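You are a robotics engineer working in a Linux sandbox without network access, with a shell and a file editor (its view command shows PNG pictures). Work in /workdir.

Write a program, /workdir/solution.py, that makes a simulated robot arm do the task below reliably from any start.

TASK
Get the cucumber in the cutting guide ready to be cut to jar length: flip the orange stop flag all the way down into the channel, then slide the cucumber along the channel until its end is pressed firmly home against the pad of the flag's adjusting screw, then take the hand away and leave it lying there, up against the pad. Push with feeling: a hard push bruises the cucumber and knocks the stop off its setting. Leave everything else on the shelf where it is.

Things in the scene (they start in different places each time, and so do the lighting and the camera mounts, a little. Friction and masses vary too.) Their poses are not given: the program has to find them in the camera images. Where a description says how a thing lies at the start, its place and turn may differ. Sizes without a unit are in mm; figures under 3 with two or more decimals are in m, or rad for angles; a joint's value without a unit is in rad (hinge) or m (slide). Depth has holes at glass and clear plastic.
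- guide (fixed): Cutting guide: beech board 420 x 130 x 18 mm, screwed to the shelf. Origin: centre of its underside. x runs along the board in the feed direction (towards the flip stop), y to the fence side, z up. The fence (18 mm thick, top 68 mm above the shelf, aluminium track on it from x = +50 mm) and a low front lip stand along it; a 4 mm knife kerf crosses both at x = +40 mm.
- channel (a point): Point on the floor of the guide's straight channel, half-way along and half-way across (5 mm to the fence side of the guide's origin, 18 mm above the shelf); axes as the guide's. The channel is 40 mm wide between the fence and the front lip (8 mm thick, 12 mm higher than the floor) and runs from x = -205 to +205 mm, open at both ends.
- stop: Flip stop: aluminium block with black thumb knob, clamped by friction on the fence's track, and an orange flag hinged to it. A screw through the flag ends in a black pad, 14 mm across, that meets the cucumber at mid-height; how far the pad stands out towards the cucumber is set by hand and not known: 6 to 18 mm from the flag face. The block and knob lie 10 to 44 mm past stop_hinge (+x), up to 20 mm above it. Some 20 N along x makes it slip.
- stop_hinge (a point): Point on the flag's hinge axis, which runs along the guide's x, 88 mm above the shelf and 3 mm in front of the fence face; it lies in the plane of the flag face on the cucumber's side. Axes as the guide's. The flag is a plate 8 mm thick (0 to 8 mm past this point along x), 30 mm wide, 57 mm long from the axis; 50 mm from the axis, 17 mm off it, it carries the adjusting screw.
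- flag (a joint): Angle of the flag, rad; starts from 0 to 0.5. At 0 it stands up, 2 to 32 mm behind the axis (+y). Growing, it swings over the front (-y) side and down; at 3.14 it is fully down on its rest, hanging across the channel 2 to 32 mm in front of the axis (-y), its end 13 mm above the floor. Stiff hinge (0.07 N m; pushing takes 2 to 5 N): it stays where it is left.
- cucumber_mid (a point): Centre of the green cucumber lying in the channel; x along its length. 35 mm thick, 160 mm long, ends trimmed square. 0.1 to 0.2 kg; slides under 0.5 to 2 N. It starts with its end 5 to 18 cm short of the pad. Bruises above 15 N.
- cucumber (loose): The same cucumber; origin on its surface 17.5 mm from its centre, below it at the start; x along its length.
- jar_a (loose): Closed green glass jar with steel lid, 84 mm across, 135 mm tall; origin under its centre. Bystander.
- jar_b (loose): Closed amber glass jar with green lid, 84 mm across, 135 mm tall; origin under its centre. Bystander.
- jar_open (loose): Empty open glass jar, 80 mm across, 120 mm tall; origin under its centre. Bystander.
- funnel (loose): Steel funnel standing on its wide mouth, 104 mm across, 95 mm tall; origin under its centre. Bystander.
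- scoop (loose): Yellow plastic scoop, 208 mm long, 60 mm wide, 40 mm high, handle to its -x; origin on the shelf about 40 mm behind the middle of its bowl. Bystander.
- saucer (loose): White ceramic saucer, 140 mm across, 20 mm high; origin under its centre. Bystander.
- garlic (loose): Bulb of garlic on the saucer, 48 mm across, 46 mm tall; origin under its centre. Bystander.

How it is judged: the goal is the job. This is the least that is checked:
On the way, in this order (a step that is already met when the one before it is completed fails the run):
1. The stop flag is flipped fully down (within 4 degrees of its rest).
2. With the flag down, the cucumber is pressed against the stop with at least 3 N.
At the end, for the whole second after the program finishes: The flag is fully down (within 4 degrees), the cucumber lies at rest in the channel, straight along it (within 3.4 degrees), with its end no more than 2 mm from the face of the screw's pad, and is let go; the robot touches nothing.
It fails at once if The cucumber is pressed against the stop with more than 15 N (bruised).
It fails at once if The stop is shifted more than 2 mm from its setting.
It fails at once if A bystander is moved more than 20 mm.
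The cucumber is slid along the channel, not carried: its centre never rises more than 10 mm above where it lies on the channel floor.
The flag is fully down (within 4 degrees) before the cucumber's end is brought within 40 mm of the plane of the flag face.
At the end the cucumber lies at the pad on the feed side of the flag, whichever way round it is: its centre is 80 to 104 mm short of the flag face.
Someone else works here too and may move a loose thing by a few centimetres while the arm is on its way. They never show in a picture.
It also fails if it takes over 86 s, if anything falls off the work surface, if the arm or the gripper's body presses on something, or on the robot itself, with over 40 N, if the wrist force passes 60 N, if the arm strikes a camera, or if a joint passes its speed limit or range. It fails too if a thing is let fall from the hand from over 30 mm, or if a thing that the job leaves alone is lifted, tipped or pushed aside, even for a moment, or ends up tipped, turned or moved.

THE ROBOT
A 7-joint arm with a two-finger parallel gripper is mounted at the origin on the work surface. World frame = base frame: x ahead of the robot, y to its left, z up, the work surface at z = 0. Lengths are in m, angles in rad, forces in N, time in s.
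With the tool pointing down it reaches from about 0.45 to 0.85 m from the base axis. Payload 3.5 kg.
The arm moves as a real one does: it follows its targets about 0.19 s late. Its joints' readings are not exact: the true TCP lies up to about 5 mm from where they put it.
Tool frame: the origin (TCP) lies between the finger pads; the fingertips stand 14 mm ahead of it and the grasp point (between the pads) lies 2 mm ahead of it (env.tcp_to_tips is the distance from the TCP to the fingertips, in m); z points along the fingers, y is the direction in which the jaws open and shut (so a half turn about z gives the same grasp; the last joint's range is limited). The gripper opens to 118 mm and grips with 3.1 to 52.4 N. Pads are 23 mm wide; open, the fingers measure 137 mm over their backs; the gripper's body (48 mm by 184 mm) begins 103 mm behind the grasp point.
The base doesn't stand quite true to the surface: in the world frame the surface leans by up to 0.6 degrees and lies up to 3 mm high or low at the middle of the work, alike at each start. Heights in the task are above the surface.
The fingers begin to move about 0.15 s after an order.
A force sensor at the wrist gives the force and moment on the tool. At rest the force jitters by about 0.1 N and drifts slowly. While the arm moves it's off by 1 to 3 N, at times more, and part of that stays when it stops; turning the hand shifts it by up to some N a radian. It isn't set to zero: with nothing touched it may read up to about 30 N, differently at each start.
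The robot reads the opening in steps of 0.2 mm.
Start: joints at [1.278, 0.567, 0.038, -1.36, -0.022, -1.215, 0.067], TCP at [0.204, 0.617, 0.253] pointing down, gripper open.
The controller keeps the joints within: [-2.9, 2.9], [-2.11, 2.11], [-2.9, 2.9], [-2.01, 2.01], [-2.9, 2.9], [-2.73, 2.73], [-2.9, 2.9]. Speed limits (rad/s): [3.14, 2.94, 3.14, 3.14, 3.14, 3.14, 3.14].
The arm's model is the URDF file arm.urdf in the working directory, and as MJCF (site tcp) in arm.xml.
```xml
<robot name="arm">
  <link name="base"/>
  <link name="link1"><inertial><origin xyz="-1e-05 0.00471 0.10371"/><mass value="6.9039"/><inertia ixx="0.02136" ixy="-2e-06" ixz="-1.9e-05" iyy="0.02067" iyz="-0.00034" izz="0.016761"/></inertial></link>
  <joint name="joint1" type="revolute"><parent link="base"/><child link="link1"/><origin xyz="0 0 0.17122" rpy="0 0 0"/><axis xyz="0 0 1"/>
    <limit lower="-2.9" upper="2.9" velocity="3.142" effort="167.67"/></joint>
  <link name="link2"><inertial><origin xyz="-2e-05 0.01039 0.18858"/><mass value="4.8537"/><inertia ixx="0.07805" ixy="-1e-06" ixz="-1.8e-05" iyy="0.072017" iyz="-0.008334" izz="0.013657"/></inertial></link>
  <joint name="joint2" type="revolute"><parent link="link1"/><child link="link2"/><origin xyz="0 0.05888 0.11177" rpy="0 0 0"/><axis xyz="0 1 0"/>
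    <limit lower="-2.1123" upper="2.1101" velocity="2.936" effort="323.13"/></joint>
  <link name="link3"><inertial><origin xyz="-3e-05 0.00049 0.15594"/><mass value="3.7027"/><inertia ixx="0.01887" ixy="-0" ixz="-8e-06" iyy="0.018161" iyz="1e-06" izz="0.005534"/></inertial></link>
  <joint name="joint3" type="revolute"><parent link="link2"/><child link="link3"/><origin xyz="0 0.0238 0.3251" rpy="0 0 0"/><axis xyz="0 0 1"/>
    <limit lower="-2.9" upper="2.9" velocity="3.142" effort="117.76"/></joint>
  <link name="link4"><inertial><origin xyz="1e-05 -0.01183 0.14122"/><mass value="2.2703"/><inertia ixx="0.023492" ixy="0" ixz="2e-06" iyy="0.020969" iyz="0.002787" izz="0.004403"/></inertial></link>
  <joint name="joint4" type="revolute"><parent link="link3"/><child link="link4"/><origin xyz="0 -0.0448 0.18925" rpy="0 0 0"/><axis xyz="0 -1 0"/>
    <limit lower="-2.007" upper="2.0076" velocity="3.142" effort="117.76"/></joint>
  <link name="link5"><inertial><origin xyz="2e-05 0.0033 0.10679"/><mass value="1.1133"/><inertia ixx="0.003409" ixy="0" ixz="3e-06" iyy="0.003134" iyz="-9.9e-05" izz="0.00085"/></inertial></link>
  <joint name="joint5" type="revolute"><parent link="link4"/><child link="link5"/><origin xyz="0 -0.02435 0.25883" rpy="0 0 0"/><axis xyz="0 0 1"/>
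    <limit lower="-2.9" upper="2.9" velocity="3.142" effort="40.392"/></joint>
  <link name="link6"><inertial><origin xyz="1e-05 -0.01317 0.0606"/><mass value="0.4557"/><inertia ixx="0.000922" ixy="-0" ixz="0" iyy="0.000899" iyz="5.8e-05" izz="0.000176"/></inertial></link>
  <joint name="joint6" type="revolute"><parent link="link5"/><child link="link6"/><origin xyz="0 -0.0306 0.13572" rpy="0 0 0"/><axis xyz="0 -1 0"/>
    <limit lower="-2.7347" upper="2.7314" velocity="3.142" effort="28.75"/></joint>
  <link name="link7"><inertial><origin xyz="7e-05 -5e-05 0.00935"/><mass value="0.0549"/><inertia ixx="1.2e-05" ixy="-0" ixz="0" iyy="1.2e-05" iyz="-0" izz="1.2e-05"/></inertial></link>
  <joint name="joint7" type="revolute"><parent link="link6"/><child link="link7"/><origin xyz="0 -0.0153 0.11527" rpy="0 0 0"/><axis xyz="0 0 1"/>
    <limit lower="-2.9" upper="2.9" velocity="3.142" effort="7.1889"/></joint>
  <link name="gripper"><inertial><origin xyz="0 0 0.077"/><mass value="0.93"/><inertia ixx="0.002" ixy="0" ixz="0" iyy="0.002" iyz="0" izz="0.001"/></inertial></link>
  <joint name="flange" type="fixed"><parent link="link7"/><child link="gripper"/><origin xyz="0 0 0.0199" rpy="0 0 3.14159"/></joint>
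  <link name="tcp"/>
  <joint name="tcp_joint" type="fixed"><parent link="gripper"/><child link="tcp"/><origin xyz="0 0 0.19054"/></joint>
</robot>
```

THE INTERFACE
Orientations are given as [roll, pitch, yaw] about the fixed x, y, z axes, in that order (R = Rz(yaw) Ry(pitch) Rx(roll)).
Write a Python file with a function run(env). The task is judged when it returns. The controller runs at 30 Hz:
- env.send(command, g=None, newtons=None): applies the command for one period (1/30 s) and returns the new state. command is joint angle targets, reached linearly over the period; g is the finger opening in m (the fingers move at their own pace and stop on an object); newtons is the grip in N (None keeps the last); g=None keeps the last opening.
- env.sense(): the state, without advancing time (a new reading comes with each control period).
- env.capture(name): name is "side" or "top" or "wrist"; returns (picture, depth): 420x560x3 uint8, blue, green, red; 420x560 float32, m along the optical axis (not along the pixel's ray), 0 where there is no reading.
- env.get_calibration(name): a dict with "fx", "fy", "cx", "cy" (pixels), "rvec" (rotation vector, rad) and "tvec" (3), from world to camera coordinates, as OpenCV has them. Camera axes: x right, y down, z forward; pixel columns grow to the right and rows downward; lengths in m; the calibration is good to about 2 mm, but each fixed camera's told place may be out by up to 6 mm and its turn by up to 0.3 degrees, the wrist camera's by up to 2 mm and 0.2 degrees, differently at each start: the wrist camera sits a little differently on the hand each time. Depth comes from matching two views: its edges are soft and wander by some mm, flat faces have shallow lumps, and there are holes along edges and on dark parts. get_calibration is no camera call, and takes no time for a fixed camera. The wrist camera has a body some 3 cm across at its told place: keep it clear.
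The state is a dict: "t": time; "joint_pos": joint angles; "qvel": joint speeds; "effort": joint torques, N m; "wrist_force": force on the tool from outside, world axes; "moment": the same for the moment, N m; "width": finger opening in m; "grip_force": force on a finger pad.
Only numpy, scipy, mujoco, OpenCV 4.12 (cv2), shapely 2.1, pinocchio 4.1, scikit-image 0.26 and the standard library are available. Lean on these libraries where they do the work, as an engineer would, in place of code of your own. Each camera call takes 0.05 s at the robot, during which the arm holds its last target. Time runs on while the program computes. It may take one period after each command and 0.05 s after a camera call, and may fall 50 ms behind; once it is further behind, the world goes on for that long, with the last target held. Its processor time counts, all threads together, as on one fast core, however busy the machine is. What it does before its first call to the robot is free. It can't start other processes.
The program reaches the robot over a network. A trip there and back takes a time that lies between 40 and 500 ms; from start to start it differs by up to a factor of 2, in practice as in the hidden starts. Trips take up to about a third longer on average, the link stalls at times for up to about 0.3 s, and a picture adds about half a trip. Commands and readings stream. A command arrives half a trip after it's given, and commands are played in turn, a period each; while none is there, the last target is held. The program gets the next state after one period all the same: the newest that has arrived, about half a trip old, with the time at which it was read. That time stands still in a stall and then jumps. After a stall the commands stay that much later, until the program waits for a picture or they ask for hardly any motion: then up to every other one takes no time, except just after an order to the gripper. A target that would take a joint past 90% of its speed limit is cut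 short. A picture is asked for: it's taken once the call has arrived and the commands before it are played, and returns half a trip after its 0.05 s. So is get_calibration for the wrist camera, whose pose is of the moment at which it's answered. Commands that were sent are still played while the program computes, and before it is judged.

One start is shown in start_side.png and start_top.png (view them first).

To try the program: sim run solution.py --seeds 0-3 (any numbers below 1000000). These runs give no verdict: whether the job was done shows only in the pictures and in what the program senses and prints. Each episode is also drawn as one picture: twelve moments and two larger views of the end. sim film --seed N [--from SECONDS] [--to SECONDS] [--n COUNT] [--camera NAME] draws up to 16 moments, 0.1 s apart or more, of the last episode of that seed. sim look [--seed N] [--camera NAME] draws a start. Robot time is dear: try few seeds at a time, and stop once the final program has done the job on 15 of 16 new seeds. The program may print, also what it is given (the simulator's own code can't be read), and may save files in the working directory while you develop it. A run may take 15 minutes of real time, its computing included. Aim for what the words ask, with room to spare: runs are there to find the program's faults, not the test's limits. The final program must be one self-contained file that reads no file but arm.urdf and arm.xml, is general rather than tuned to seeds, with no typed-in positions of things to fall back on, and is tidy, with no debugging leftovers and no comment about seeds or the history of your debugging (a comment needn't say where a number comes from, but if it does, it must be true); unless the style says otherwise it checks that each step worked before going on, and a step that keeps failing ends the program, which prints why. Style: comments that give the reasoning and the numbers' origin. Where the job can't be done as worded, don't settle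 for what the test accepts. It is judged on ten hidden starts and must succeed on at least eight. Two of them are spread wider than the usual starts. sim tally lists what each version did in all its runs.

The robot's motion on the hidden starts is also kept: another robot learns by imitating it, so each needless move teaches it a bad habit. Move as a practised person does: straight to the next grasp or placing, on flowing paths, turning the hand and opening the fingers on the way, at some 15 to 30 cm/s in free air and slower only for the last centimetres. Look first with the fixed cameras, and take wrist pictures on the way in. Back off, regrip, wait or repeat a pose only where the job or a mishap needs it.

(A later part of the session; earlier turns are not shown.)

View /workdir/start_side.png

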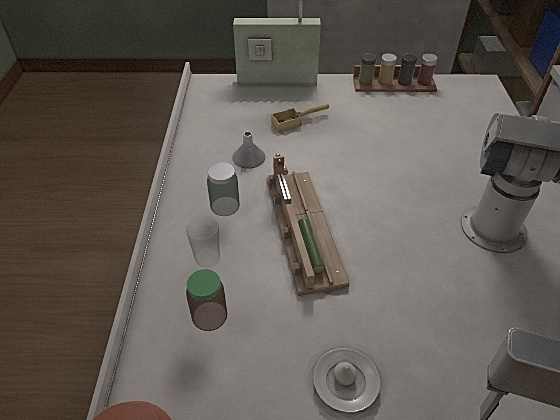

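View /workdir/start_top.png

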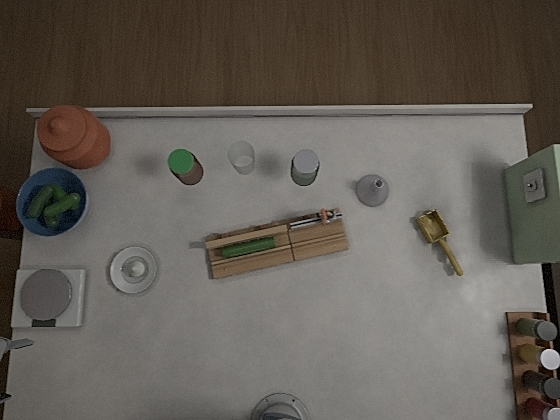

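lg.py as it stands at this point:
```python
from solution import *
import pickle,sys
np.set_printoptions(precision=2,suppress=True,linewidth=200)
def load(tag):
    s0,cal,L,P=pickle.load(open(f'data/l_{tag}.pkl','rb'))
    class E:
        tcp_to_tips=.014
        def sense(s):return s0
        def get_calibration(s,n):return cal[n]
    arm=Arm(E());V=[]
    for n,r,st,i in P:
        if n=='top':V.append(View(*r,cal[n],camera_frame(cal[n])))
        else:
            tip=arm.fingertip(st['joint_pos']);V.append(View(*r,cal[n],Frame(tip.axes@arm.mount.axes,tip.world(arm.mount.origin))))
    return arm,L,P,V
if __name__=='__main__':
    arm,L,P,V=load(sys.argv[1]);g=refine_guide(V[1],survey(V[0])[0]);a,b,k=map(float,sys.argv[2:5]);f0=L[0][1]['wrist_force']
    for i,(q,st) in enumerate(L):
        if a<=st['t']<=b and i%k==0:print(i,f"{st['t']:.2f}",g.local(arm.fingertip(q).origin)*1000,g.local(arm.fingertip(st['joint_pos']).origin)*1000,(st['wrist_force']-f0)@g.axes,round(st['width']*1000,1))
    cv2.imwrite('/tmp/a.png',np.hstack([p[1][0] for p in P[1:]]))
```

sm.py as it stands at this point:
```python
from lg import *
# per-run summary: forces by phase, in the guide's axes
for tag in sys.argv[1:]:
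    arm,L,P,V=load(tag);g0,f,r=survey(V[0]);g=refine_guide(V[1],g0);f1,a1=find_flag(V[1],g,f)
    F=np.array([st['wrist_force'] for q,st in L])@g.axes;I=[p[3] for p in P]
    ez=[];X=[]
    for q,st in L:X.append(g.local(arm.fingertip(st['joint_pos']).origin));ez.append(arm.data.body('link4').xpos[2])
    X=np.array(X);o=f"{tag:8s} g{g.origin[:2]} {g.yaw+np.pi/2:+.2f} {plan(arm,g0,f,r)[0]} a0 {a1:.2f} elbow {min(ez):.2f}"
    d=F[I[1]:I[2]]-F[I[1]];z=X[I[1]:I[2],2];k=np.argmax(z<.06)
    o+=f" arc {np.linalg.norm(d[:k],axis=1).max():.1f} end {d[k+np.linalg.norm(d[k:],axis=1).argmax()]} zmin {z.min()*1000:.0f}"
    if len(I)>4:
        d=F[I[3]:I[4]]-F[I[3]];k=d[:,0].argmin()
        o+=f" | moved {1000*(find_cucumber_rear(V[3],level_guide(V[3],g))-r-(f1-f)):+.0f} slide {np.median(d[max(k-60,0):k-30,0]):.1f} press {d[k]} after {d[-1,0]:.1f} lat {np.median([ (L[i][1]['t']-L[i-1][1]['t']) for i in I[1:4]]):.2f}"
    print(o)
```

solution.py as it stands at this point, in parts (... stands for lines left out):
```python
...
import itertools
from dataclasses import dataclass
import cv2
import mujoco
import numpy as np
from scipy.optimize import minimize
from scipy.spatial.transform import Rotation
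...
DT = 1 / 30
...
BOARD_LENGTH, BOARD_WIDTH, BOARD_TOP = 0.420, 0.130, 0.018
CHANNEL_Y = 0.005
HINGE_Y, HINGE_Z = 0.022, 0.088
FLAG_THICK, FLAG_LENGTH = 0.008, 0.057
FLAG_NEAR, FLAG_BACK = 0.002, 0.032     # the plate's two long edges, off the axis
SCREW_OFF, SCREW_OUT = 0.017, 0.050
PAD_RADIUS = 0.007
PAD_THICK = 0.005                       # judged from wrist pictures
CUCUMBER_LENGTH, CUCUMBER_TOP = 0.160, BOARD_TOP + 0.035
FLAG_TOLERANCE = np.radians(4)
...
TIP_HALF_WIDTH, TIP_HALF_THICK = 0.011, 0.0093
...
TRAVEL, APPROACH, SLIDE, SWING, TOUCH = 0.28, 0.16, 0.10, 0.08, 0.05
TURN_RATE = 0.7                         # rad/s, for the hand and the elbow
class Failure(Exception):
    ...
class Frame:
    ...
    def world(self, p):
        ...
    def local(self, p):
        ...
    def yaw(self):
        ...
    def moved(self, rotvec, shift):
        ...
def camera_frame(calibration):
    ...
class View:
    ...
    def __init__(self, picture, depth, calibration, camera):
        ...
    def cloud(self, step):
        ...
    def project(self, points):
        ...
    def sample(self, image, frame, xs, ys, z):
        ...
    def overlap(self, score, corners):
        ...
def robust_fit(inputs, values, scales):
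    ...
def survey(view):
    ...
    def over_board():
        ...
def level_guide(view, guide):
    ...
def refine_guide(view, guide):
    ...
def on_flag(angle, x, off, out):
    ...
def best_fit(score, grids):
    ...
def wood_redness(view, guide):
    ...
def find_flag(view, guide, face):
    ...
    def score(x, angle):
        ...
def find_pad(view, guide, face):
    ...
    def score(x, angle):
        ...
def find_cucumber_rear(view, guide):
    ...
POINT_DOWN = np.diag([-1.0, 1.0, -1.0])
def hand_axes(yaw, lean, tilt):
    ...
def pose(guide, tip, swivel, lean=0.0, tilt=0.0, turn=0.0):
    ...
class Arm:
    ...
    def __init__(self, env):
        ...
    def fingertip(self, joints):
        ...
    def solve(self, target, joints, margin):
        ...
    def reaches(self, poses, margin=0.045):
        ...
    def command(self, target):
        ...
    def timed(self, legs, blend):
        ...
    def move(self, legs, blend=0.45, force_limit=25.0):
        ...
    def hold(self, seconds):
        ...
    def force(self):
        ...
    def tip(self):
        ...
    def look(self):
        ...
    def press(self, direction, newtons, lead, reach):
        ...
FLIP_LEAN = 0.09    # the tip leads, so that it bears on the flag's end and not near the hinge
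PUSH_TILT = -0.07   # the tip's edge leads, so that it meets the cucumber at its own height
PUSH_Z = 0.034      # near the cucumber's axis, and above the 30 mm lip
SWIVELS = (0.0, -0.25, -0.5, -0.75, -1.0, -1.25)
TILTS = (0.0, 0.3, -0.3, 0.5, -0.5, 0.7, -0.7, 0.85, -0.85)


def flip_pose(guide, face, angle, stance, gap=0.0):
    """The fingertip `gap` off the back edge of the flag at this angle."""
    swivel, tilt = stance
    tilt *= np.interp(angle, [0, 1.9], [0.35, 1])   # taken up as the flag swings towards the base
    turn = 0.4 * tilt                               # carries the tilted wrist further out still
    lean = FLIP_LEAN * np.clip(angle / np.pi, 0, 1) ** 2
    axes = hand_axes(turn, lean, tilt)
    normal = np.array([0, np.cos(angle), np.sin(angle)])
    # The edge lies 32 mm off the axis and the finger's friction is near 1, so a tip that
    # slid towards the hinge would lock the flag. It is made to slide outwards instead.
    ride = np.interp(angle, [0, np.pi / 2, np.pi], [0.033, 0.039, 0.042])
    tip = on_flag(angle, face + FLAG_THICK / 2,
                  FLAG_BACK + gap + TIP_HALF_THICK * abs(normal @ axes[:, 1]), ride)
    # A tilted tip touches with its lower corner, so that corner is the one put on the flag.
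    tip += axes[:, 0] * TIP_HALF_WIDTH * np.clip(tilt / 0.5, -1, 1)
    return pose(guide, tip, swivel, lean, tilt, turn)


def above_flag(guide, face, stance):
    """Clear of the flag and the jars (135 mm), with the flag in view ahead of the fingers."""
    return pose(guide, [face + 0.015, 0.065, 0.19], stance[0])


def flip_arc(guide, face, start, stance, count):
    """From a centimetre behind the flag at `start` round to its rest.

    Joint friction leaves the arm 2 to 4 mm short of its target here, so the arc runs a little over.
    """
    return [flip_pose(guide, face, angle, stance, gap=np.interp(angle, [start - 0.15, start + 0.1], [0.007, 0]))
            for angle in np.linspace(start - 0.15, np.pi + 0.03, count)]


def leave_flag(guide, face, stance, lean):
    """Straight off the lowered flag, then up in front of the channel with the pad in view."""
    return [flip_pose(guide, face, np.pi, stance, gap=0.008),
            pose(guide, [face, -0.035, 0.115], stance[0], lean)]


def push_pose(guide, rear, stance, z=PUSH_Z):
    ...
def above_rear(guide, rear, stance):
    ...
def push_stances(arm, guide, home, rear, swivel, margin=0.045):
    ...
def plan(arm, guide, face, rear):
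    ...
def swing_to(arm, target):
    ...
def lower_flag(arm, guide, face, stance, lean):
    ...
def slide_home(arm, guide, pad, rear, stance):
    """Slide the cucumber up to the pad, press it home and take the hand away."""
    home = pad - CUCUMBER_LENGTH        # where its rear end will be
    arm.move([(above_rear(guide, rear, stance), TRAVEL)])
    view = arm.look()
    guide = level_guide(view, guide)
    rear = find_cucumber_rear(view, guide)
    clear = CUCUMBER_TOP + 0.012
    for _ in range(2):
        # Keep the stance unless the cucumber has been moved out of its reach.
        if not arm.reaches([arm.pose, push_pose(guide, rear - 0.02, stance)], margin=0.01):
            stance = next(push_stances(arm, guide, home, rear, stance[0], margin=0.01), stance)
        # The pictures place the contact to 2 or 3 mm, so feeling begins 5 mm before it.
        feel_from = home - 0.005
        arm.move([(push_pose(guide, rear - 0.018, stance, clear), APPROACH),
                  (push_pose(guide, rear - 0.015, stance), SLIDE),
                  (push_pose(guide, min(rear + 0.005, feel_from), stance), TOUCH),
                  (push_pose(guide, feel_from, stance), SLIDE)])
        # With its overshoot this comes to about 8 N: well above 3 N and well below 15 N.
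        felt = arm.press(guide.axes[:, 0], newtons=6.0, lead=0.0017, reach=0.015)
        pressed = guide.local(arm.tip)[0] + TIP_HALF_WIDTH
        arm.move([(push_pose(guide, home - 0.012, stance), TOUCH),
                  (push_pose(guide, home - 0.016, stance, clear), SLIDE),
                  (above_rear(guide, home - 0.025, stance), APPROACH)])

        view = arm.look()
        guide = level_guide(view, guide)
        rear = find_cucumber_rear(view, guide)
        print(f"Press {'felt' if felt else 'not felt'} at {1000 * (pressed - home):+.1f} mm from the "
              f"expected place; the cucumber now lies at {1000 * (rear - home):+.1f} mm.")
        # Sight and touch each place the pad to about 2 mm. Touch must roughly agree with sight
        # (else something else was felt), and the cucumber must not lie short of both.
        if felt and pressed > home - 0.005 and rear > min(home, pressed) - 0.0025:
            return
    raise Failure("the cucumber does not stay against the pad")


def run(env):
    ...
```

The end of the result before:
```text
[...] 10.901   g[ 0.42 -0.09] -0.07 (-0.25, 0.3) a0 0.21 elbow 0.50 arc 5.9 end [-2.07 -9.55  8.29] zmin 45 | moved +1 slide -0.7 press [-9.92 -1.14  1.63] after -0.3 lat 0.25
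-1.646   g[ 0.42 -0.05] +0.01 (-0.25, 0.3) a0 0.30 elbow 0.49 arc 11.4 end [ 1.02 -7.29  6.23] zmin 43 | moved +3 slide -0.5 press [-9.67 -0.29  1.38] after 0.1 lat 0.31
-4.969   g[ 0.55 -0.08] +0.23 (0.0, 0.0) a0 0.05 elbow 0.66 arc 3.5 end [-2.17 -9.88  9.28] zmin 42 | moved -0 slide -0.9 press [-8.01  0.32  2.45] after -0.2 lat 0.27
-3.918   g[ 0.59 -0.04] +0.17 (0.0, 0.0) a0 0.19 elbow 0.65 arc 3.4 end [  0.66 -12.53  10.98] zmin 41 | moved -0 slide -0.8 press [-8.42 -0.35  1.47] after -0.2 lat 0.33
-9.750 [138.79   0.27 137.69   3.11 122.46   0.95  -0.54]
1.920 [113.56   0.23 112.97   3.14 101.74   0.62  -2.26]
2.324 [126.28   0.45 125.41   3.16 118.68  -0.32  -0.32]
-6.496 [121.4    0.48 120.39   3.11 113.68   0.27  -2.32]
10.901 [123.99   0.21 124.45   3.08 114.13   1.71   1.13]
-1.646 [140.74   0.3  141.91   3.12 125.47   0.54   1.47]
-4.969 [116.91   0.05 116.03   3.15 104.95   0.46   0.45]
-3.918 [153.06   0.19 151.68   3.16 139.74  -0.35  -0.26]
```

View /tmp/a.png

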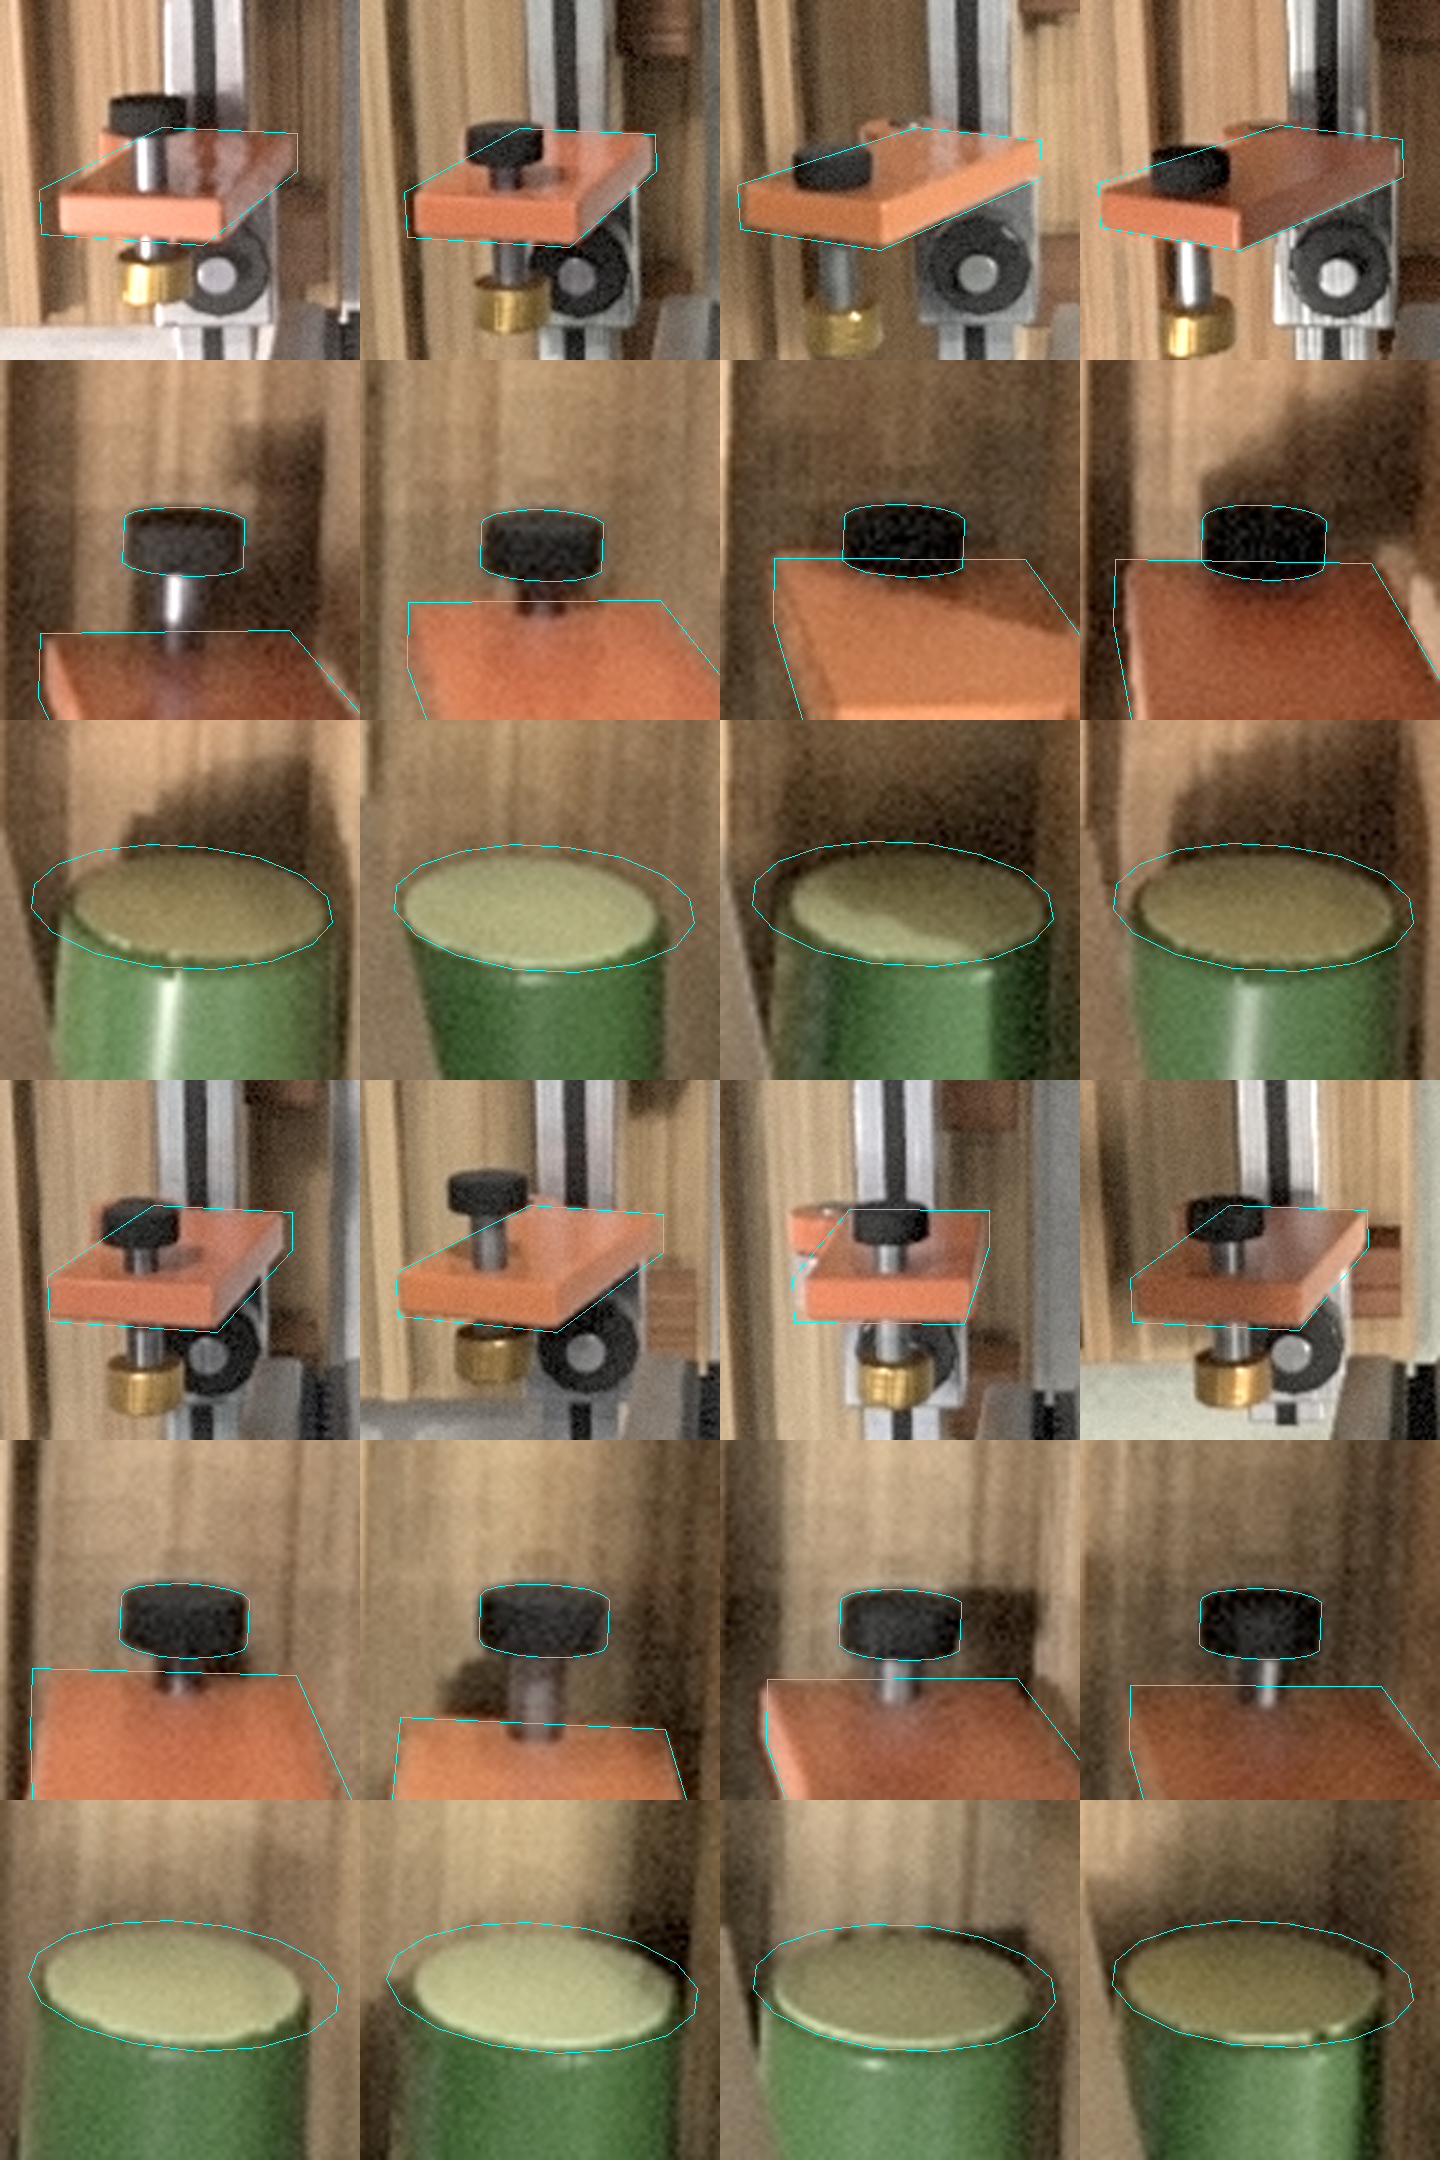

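```bash
cd /workdir; cat > bump.py <<'E'
from lg import *
for tag in sys.argv[1:]:
    arm,L,P,V=load(tag);g0,f,r=survey(V[0]);g=refine_guide(V[1],g0);f,a=find_flag(V[1],g,f);I=[p[3] for p in P]
    F=np.array([st['wrist_force'] for q,st in L])@g.axes;d=F[I[1]:I[1]+75]-F[I[1]];k=I[1]+np.linalg.norm(d,axis=1).argmax();print(tag,a,f)
    for i in range(k-12,k+6,2):print('  ',g.local(arm.fingertip(L[i-9][0]).origin)*1000,g.local(arm.fingertip(L[i][1]['joint_pos']).origin)*1000,F[i]-F[I[1]])
E
python bump.py -1.646 -6.496 2.324 -9.750; sim film --seed 24 --from 4.5 --to 12 --n 16 --camera side
```

```text
-1.646 0.29993949683847837 0.1407360202836257
   [147.18  63.18 158.46] [146.95  63.54 160.55] [0.63 0.37 0.05]
   [145.43  63.3  148.55] [145.69  63.16 152.82] [-0.35  0.61 -1.12]
   [143.91  62.69 140.45] [144.72  62.35 146.97] [-0.17  0.44 -0.6 ]
   [142.79  60.86 135.28] [143.44  59.58 139.56] [ 0.67  0.04 -0.3 ]
   [142.1   57.66 133.34] [143.12  57.27 137.24] [ 0.07  0.43 -0.4 ]
   [141.75  53.37 133.85] [143.25  54.28 135.75] [ 0.36  0.47 -0.24]
   [141.56  48.49 135.46] [143.46  50.8  135.  ] [0.18 5.97 9.68]
   [141.39  43.45 137.15] [143.34  47.03 136.33] [0.31 4.6  9.28]
   [141.21  38.34 138.62] [143.21  41.85 137.68] [1.   3.93 7.41]
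-6.496 0.48166630621235784 0.12139612342613623
   [132.59  57.2  159.32] [132.29  55.68 155.33] [-0.53 -0.01 -0.19]
   [131.69  55.66 150.46] [131.57  53.59 149.15] [-0.35  0.3  -0.12]
   [131.06  53.22 144.12] [131.11  50.41 144.13] [-0.4   0.42 -0.85]
   [130.77  49.68 140.79] [130.98  46.55 141.37] [-0.43  0.24 -0.36]
   [130.78  45.17 139.97] [130.99  42.74 140.42] [-0.36 -0.07 -0.33]
   [130.96  40.11 140.49] [131.23  38.46 140.55] [-1.03  3.11  5.71]
   [131.2   34.85 141.26] [131.39  34.11 141.08] [-2.4   3.14  9.98]
   [131.45  29.57 141.85] [131.49  28.07 141.44] [-2.8   1.93  7.73]
   [131.71  24.28 142.19] [131.48  23.18 141.44] [-2.39  1.63  4.05]
2.324 0.45493953576185187 0.12628180006481027
   [138.85  63.7  175.51] [140.88  62.63 168.89] [ 0.93  0.44 -0.12]
   [136.82  62.19 165.72] [138.64  60.95 160.23] [ 0.27  0.25 -0.14]
   [134.75  60.49 155.83] [136.54  59.02 153.07] [ 0.04  0.19 -0.5 ]
   [132.93  58.34 147.34] [134.42  56.22 146.38] [ 0.12  0.17 -0.88]
   [131.58  55.43 141.37] [132.6   52.25 140.83] [ 0.17  0.46 -0.68]
   [130.79  51.59 138.37] [131.63  47.65 136.72] [ 0.44  0.69 -1.27]
   [130.46  46.95 137.78] [131.29  44.92 136.05] [2.72 4.32 7.82]
   [130.38  41.84 138.4 ] [131.12  40.08 137.42] [3.71 2.36 1.86]
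   [130.38  36.59 139.2 ] [130.91  34.87 138.2 ] [0.9  2.07 0.05]
-9.750 0.2681474114782515 0.1387877430291857
   [151.64  62.97 169.47] [154.24  63.72 165.87] [ 0.03 -0.06  0.21]
   [149.53  63.7  159.23] [151.56  64.01 155.2 ] [ 0.06 -0.69  0.19]
   [147.44  64.3  149.15] [149.08  63.76 146.41] [ 0.27 -0.36 -0.54]
   [145.58  64.28 140.46] [146.91  62.62 139.43] [-0.06  0.27 -0.6 ]
   [144.17  63.15 134.43] [145.49  60.86 135.47] [-0.29  0.41 -0.31]
   [143.31  60.57 131.67] [144.3   57.79 131.94] [-0.21  0.62 -0.16]
   [142.94  56.7  131.7 ] [143.71  54.35 130.37] [3.29 5.71 6.16]
   [142.86  52.05 133.29] [143.79  50.95 132.25] [2.05 4.2  3.54]
   [142.85  47.1  135.21] [143.7   45.62 134.57] [2.24 2.44 0.76]
picture: /workdir/pics/part_0_24.png
```

View /workdir/pics/part_0_24.png

```bash
cd /workdir; python - <<'E'
s=open('solution.py').read()
s=s.replace('''def flip_pose(guide, face, angle, stance, gap=0.0):
    """The fingertip `gap` off the back edge of the flag at this angle."""''','''def flip_pose(guide, face, angle, stance, gap=0.0, inward=0.0):
    """The fingertip `gap` off the back edge of the flag at this angle, `inward` of its usual place."""''')
s=s.replace("[0.033, 0.039, 0.042])","[0.034, 0.039, 0.042]) - inward")
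a=s.index("    Joint friction leaves the arm");b=s.index("def leave_flag(")
s=s[:a]+'''    The edge rises as it starts to swing, so the fingertip comes in low and meets it rising.
    Joint friction leaves the arm 2 to 4 mm short at the end, so the arc runs a little over.
    """
    return [flip_pose(guide, face, angle, stance,
                      gap=np.interp(angle - start, [-0.15, 0.1], [0.008, 0]),
                      inward=np.interp(angle - start, [-0.15, 0.4], [0.008, 0]))
            for angle in np.linspace(start - 0.15, np.pi + 0.03, count)]


'''+s[b:]
s=s.replace("so feeling begins 5 mm before it.\n        feel_from = home - 0.005","so feeling begins 4 mm before it.\n        feel_from = home - 0.004")
open('solution.py','w').write(s)
E
cat hook.py > hook2.py; cat >> hook2.py <<'E'

_job=_run
def _run(e):
    keep={}
    global slide_home
    sh=slide_home
    def wrap(arm,guide,pad,rear,stance):
        keep.update(arm=arm,guide=guide,pad=pad,stance=stance);sh(arm,guide,pad,rear,stance)
    slide_home=wrap
    _job(e)
    if keep:
        arm,g=keep['arm'],keep['guide'];e.env=e.env
        arm.env=e.env
        top=e.env.capture('top')[0]
        arm.move([(pose(g,[keep['pad']+.04,-.035,.15],keep['stance'][0]-.0,-.3),.2)]);arm.hold(.4)
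        im=e.env.capture('wrist')[0];v=arm.look();g=refine_guide(v,g);print('face after',find_flag(v,g,keep['pad']+.012),find_pad(v,g,find_flag(v,g,keep['pad']+.012)[0]),keep['pad'])
        u,w=np.round(v.project(g.world([keep['pad'],.005,.04]))).astype(int)
        np.savez(f"data/end_{e.L[0][1]['joint_pos'][0]:.6f}.npz",crop=im[w-50:w+50,u-50:u+50],top=top,top0=e.P[0][1][0])
E
cat solution.py hook2.py > dev.py; sim run dev.py --seeds 7,13,24,28 | tee /tmp/o; T=$(awk '/ log /{print $2}' /tmp/o); python sm.py $T; python -c "
import glob,numpy as np,cv2
R=[]
for f in glob.glob('data/end_*'):
    d=np.load(f);R.append(np.hstack([cv2.resize(cv2.convertScaleAbs(d['crop'],alpha=1.5),(420,420),interpolation=cv2.INTER_CUBIC),d['top0'],cv2.addWeighted(d['top0'],.5,d['top'],.5,0)]))
cv2.imwrite('/tmp/b.png',np.vstack(R))"
```

View /tmp/b.png

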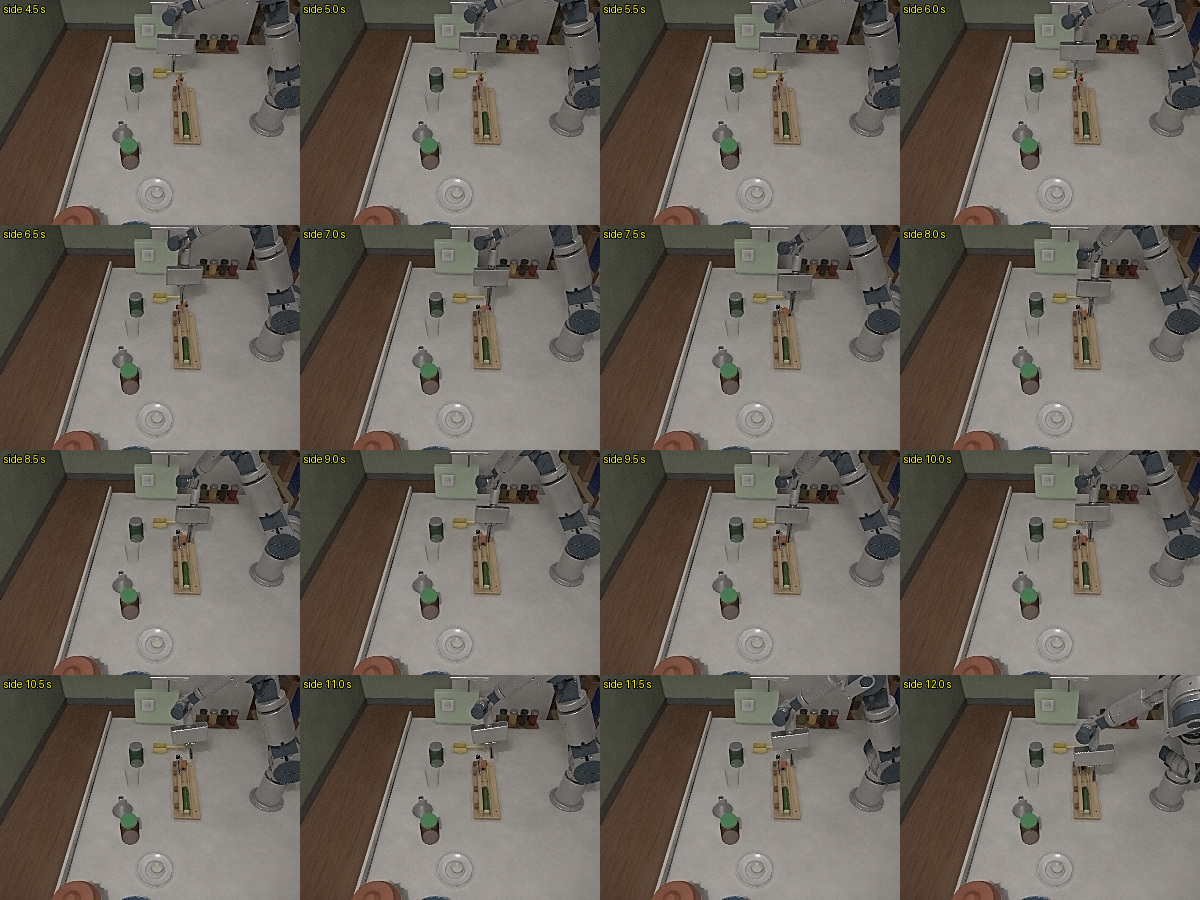

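```text
seed 7: ran (22.19 s, 0.2 s of it while the program computed)
  peaks (forces smoothed over 0.04 s; joint_speed as a share of its limit): {'wrist_N': 14.97, 'joint_speed': 0.22}
  printed:
    Flag down, -0.3 degrees from its rest; the pad stands out 6.8 mm.
    Press felt at +0.8 mm from the expected place; the cucumber now lies at +0.3 mm.
    Done: the cucumber lies against the pad.
    face after (np.float64(0.12552761651690977), np.float64(3.096374314798064)) (np.float64(0.12152868588384169), np.float64(3.1417192395501807)) 0.11873795722195665
    log 2.324
seed 13: ran (23.99 s, 0.29 s of it while the program computed)
  peaks (forces smoothed over 0.04 s; joint_speed as a share of its limit): {'wrist_N': 11.35, 'joint_speed': 0.18}
  printed:
    Flag down, +1.0 degrees from its rest; the pad stands out 13.5 mm.
    Press felt at +1.0 mm from the expected place; the cucumber now lies at +0.3 mm.
    Done: the cucumber lies against the pad.
    face after (np.float64(0.12155515638933867), np.float64(3.092248612574253)) (np.float64(0.10973626486407015), np.float64(3.1147754844003406)) 0.1076729555499199
    log -2.066
seed 24: ran (24.26 s, 0.31 s of it while the program computed)
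  peaks (forces smoothed over 0.04 s; joint_speed as a share of its limit): {'wrist_N': 10.72, 'joint_speed': 0.54}
  printed:
    Flag down, +0.8 degrees from its rest; the pad stands out 16.5 mm.
    Press felt at +1.4 mm from the expected place; the cucumber now lies at -1.0 mm.
    Done: the cucumber lies against the pad.
    face after (np.float64(0.14020514607185586), np.float64(3.1090730047227293)) (np.float64(0.12640100788826208), np.float64(3.1294869406991683)) 0.12554237945673885
    log -1.646
seed 28: ran (23.52 s, 0.33 s of it while the program computed)
  peaks (forces smoothed over 0.04 s; joint_speed as a share of its limit): {'wrist_N': 20.56, 'joint_speed': 0.19}
  printed:
    Flag down, -0.6 degrees from its rest; the pad stands out 16.1 mm.
    Press felt at +1.7 mm from the expected place; the cucumber now lies at -0.1 mm.
    Done: the cucumber lies against the pad.
    face after (np.float64(0.12200128083456363), np.float64(3.128876806916284)) (np.float64(0.10771195893514957), np.float64(3.146515444117137)) 0.10559224089107877
    log -7.821
seed 7 drawn, picture: /workdir/pics/film_35_7.png
seed 13 drawn, picture: /workdir/pics/film_35_13.png
seed 24 drawn, picture: /workdir/pics/film_35_24.png
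seed 28 drawn, picture: /workdir/pics/film_35_28.png
4 run
2.324    g[0.57 0.04] -0.13 (0.0, 0.0) a0 0.45 elbow 0.67 arc 5.0 end [  0.39 -11.1   10.47] zmin 40 | moved -3 slide -0.8 press [-7.94 -0.32 -1.07] after -0.1 lat 0.27
-2.066   g[0.6  0.16] -0.12 (0.0, 0.0) a0 0.51 elbow 0.60 arc 2.8 end [ 0.8  -7.94  8.09] zmin 42 | moved +3 slide -3.2 press [-7.61  0.01 -0.58] after -0.0 lat 0.34
-1.646   g[ 0.42 -0.05] +0.01 (-0.25, 0.3) a0 0.30 elbow 0.49 arc 4.7 end [ 2.22 -7.97  7.39] zmin 43 | moved +4 slide -0.8 press [-10.15  -0.55   1.24] after -0.6 lat 0.33
-7.821   g[0.58 0.15] -0.24 (-0.25, 0.0) a0 0.18 elbow 0.62 arc 4.3 end [  0.41 -13.93  15.09] zmin 41 | moved +1 slide -1.3 press [-8.07 -0.48 -1.3 ] after -0.1 lat 0.36
```

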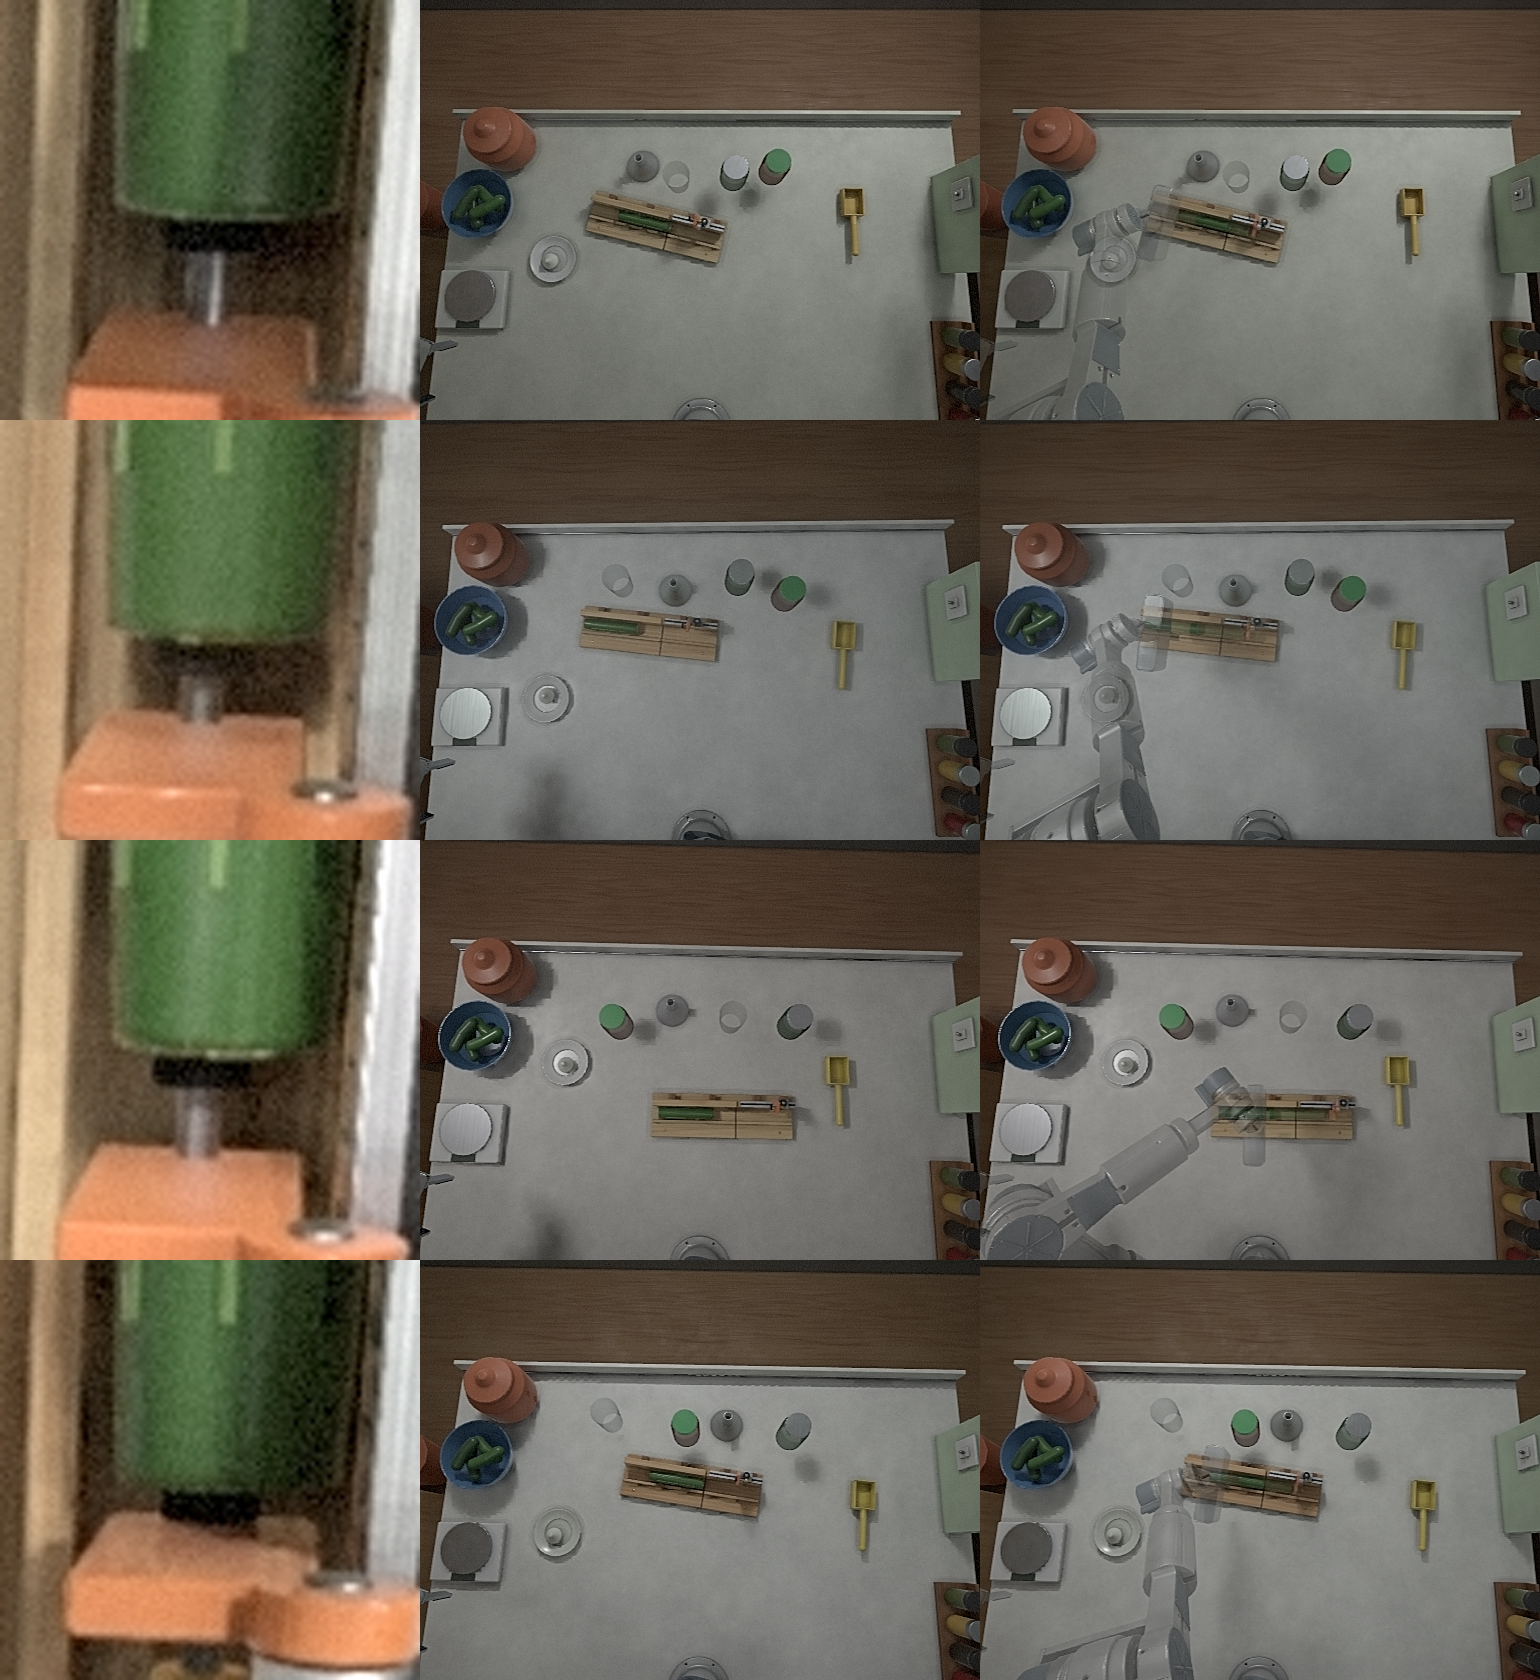

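```bash
cd /workdir; python lg.py -2.066 14.5 19 4; python lg.py -7.821 7.8 9.8 3
cat hook.py > hook3.py; cat >> hook3.py <<'E'

_sv=survey
def survey(v):
    g,f,r=_sv(v);d=.04 if r<-.16 else -.04;print('fake shift',d,r);return g,f,r-d
_fa=flip_arc;_n=[0]
def flip_arc(g,f,s,st,c):
    a=_fa(g,f,s,st,c)
    if c==20:
        _n[0]+=1
        if _n[0]==1:return a[:-3]
    return a
_pr=Arm.press;_m=[0]
def press(self,*a,**k):
    _m[0]+=1
    if _m[0] in(1,3):return False
    return _pr(self,*a,**k)
Arm.press=press
E
cat solution.py hook3.py > dev.py; sim run dev.py --seeds 0,3
```

```text
392 14.55 [-67.65   4.09  33.82] [-101.43    4.38   33.7 ] [-0.94  0.71 -0.84] 0.4
396 14.68 [-67.46   4.09  33.82] [-88.28   4.33  33.76] [-0.27  0.1  -0.66] 0.4
400 14.82 [-67.28   4.09  33.82] [-76.98   4.34  33.92] [-0.03 -0.12 -0.19] 0.4
404 14.95 [-67.1    4.09  33.82] [-70.42   4.34  34.01] [-0.35  0.05 -0.09] 0.4
408 15.07 [-66.91   4.09  33.82] [-68.32   4.35  33.95] [-0.8  -0.02  0.71] 0.4
412 15.22 [-66.38   4.09  33.83] [-67.63   4.19  33.87] [-0.97  0.16  0.73] 0.4
416 15.35 [-65.86   4.09  33.83] [-67.22   4.1   33.83] [-1.1   0.1   0.81] 0.4
420 15.48 [-65.41   4.08  33.83] [-66.64   4.11  33.85] [-1.2   0.17  0.76] 0.4
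424 15.62 [-64.8    4.08  33.84] [-66.04   4.08  33.83] [-0.81  0.1   0.51] 0.4
428 15.74 [-64.23   4.08  33.84] [-65.51   4.09  33.83] [-0.87  0.09  0.35] 0.4
432 15.87 [-63.71   4.08  33.84] [-64.99   4.08  33.81] [-0.92  0.06  0.37] 0.4
436 16.02 [-63.09   4.08  33.85] [-64.33   4.11  33.83] [-0.99  0.15  0.44] 0.4
440 16.15 [-62.52   4.08  33.85] [-63.83   4.09  33.82] [-0.78  0.31  0.35] 0.4
444 16.27 [-61.95   4.08  33.85] [-63.26   4.1   33.83] [-0.63  0.16  0.11] 0.4
448 16.41 [-61.41   4.07  33.85] [-62.84   4.18  33.86] [-1.73 -0.03  0.06] 0.4
452 16.54 [-61.13   4.07  33.86] [-62.75   4.29  33.91] [-3.47  0.   -0.46] 0.4
456 16.67 [-60.97   4.07  33.86] [-62.61   4.35  33.94] [-5.12  0.33 -0.42] 0.4
460 16.82 [-60.88   4.07  33.86] [-62.54   4.13  33.92] [-5.8  0.4 -0.4] 0.4
464 16.93 [-60.79   4.07  33.86] [-62.51   4.04  33.9 ] [-6.12  0.48 -0.36] 0.4
468 17.07 [-60.7    4.07  33.86] [-62.49   3.96  33.93] [-6.58  0.35 -0.57] 0.4
472 17.22 [-60.61   4.07  33.86] [-62.54   4.06  33.89] [-6.45  0.07 -0.08] 0.4
476 17.33 [-60.51   4.07  33.86] [-62.49   4.1   33.9 ] [-6.59  0.13 -0.31] 0.4
480 17.47 [-60.42   4.07  33.86] [-62.46   4.13  33.92] [-6.74  0.02 -0.28] 0.4
484 17.62 [-60.33   4.07  33.86] [-62.48   4.19  33.96] [-6.97  0.16 -0.54] 0.4
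488 17.73 [-60.76   4.07  33.86] [-62.47   4.22  33.98] [-7.35  0.15 -0.48] 0.4
492 17.87 [-63.67   4.08  33.84] [-62.46   4.2   33.95] [-7.28  0.04 -0.47] 0.4
496 18.02 [-69.39   4.09  34.14] [-62.45   4.23  33.96] [-7.37  0.14 -0.58] 0.4
500 18.06 [-74.55   4.09  38.15] [-62.44   4.22  33.93] [-7.34  0.22 -0.48] 0.4
504 18.28 [-77.39   3.97  48.45] [-62.8    3.95  34.  ] [-2.22  0.34 -1.  ] 0.4
508 18.41 [-78.8    1.25  61.68] [-65.38   4.4   36.11] [-0.4   0.42 -0.03] 0.4
512 18.54 [-79.02  -8.74  75.49] [-71.13   4.83  39.45] [-0.13  0.23 -0.45] 0.4
516 18.68 [-78.48 -23.12  88.89] [-74.55   3.04  44.21] [ 0.66  0.52 -1.41] 0.4
520 18.82 [-78.07 -32.68  97.42] [-77.77   0.2   57.39] [ 0.56 -0.14 -0.29] 0.4
524 18.93 [-77.97 -35.08  99.56] [-81.44  -3.39  73.18] [-0.46  1.39 -0.46] 0.4
210 7.88 [125.96 -17.94  44.65] [124.86 -23.04  48.61] [ 0.34 -1.08  1.16] 0.4
213 7.96 [125.96 -17.8   44.46] [124.75 -22.1   46.04] [ 0.15 -0.88  1.14] 0.4
216 8.06 [125.96 -17.63  44.23] [125.11 -21.34  44.68] [-0.89 -1.27  0.8 ] 0.4
219 8.18 [125.96 -17.31  43.81] [125.88 -20.85  44.11] [-1.34 -1.47  0.29] 0.4
222 8.28 [125.96 -16.95  43.34] [126.52 -20.53  43.79] [-1.19 -1.22  0.58] 0.4
225 8.38 [125.96 -16.66  42.94] [126.65 -20.02  43.51] [-1.62 -3.25 -1.97] 0.4
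228 8.47 [125.96 -16.32  42.5 ] [126.64 -19.51  43.16] [-1.31 -3.56 -3.12] 0.4
231 8.57 [125.96 -15.96  42.01] [126.61 -18.89  42.75] [-1.25 -4.28 -3.99] 0.4
234 8.67 [125.96 -15.61  41.54] [126.58 -18.44  42.46] [-1.05 -4.67 -4.54] 0.4
237 8.78 [125.96 -15.26  41.07] [126.58 -17.93  42.12] [-0.56 -4.99 -4.81] 0.4
240 8.88 [125.96 -14.93  40.63] [126.54 -17.42  41.74] [-0.49 -5.82 -4.31] 0.4
243 8.97 [125.96 -14.59  40.19] [126.51 -17.22  41.44] [-0.5  -8.29  1.54] 0.4
246 9.07 [125.96 -14.75  40.26] [126.51 -17.01  41.18] [ -0.17 -10.66   6.71] 0.4
249 9.18 [125.96 -15.91  40.79] [126.45 -16.79  40.96] [  0.03 -12.83  11.92] 0.4
252 9.26 [125.96 -18.76  42.11] [126.47 -16.68  40.82] [  0.28 -14.07  14.92] 0.4
255 9.38 [125.9  -22.75  44.92] [126.44 -16.69  40.81] [  0.28 -14.14  15.26] 0.4
258 9.47 [125.6  -26.39  51.51] [126.45 -16.69  40.83] [  0.38 -14.16  15.18] 0.4
261 9.56 [124.96 -28.99  63.26] [126.44 -16.84  41.03] [  0.5  -12.4    8.67] 0.4
264 9.67 [124.09 -30.92  78.39] [126.67 -17.52  43.21] [-0.15 -3.17 -3.92] 0.4
267 9.78 [123.19 -32.66  93.85] [127.04 -18.98  50.34] [-0.17  0.45 -0.72] 0.4
seed 0: ran (28.78 s, 0.38 s of it while the program computed)
  peaks (forces smoothed over 0.04 s; joint_speed as a share of its limit): {'wrist_N': 16.98, 'joint_speed': 0.31}
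  printed:
    fake shift -0.04 -0.13253037686377944
    The flag is still 16 degrees short of its rest.
    Flag down, +1.4 degrees from its rest; the pad stands out 12.6 mm.
    Press not felt at -20.8 mm from the expected place; the cucumber now lies at -4.4 mm.
    Press felt at +1.6 mm from the expected place; the cucumber now lies at +2.1 mm.
    Done: the cucumber lies against the pad.
    log 4.313
seed 3: ran (27.25 s, 0.13 s of it while the program computed)
  peaks (forces smoothed over 0.04 s; joint_speed as a share of its limit): {'wrist_N': 16.43, 'joint_speed': 0.24}
  printed:
    fake shift 0.04 -0.18114715270734003
    The flag is still 16 degrees short of its rest.
    Flag down, -0.2 degrees from its rest; the pad stands out 11.9 mm.
    Press not felt at -11.6 mm from the expected place; the cucumber now lies at -6.2 mm.
    Press felt at +1.3 mm from the expected place; the cucumber now lies at -0.2 mm.
    Done: the cucumber lies against the pad.
    log 3.922
seed 0 drawn, picture: /workdir/pics/film_37_0.png
seed 3 drawn, picture: /workdir/pics/film_37_3.png
2 run
```

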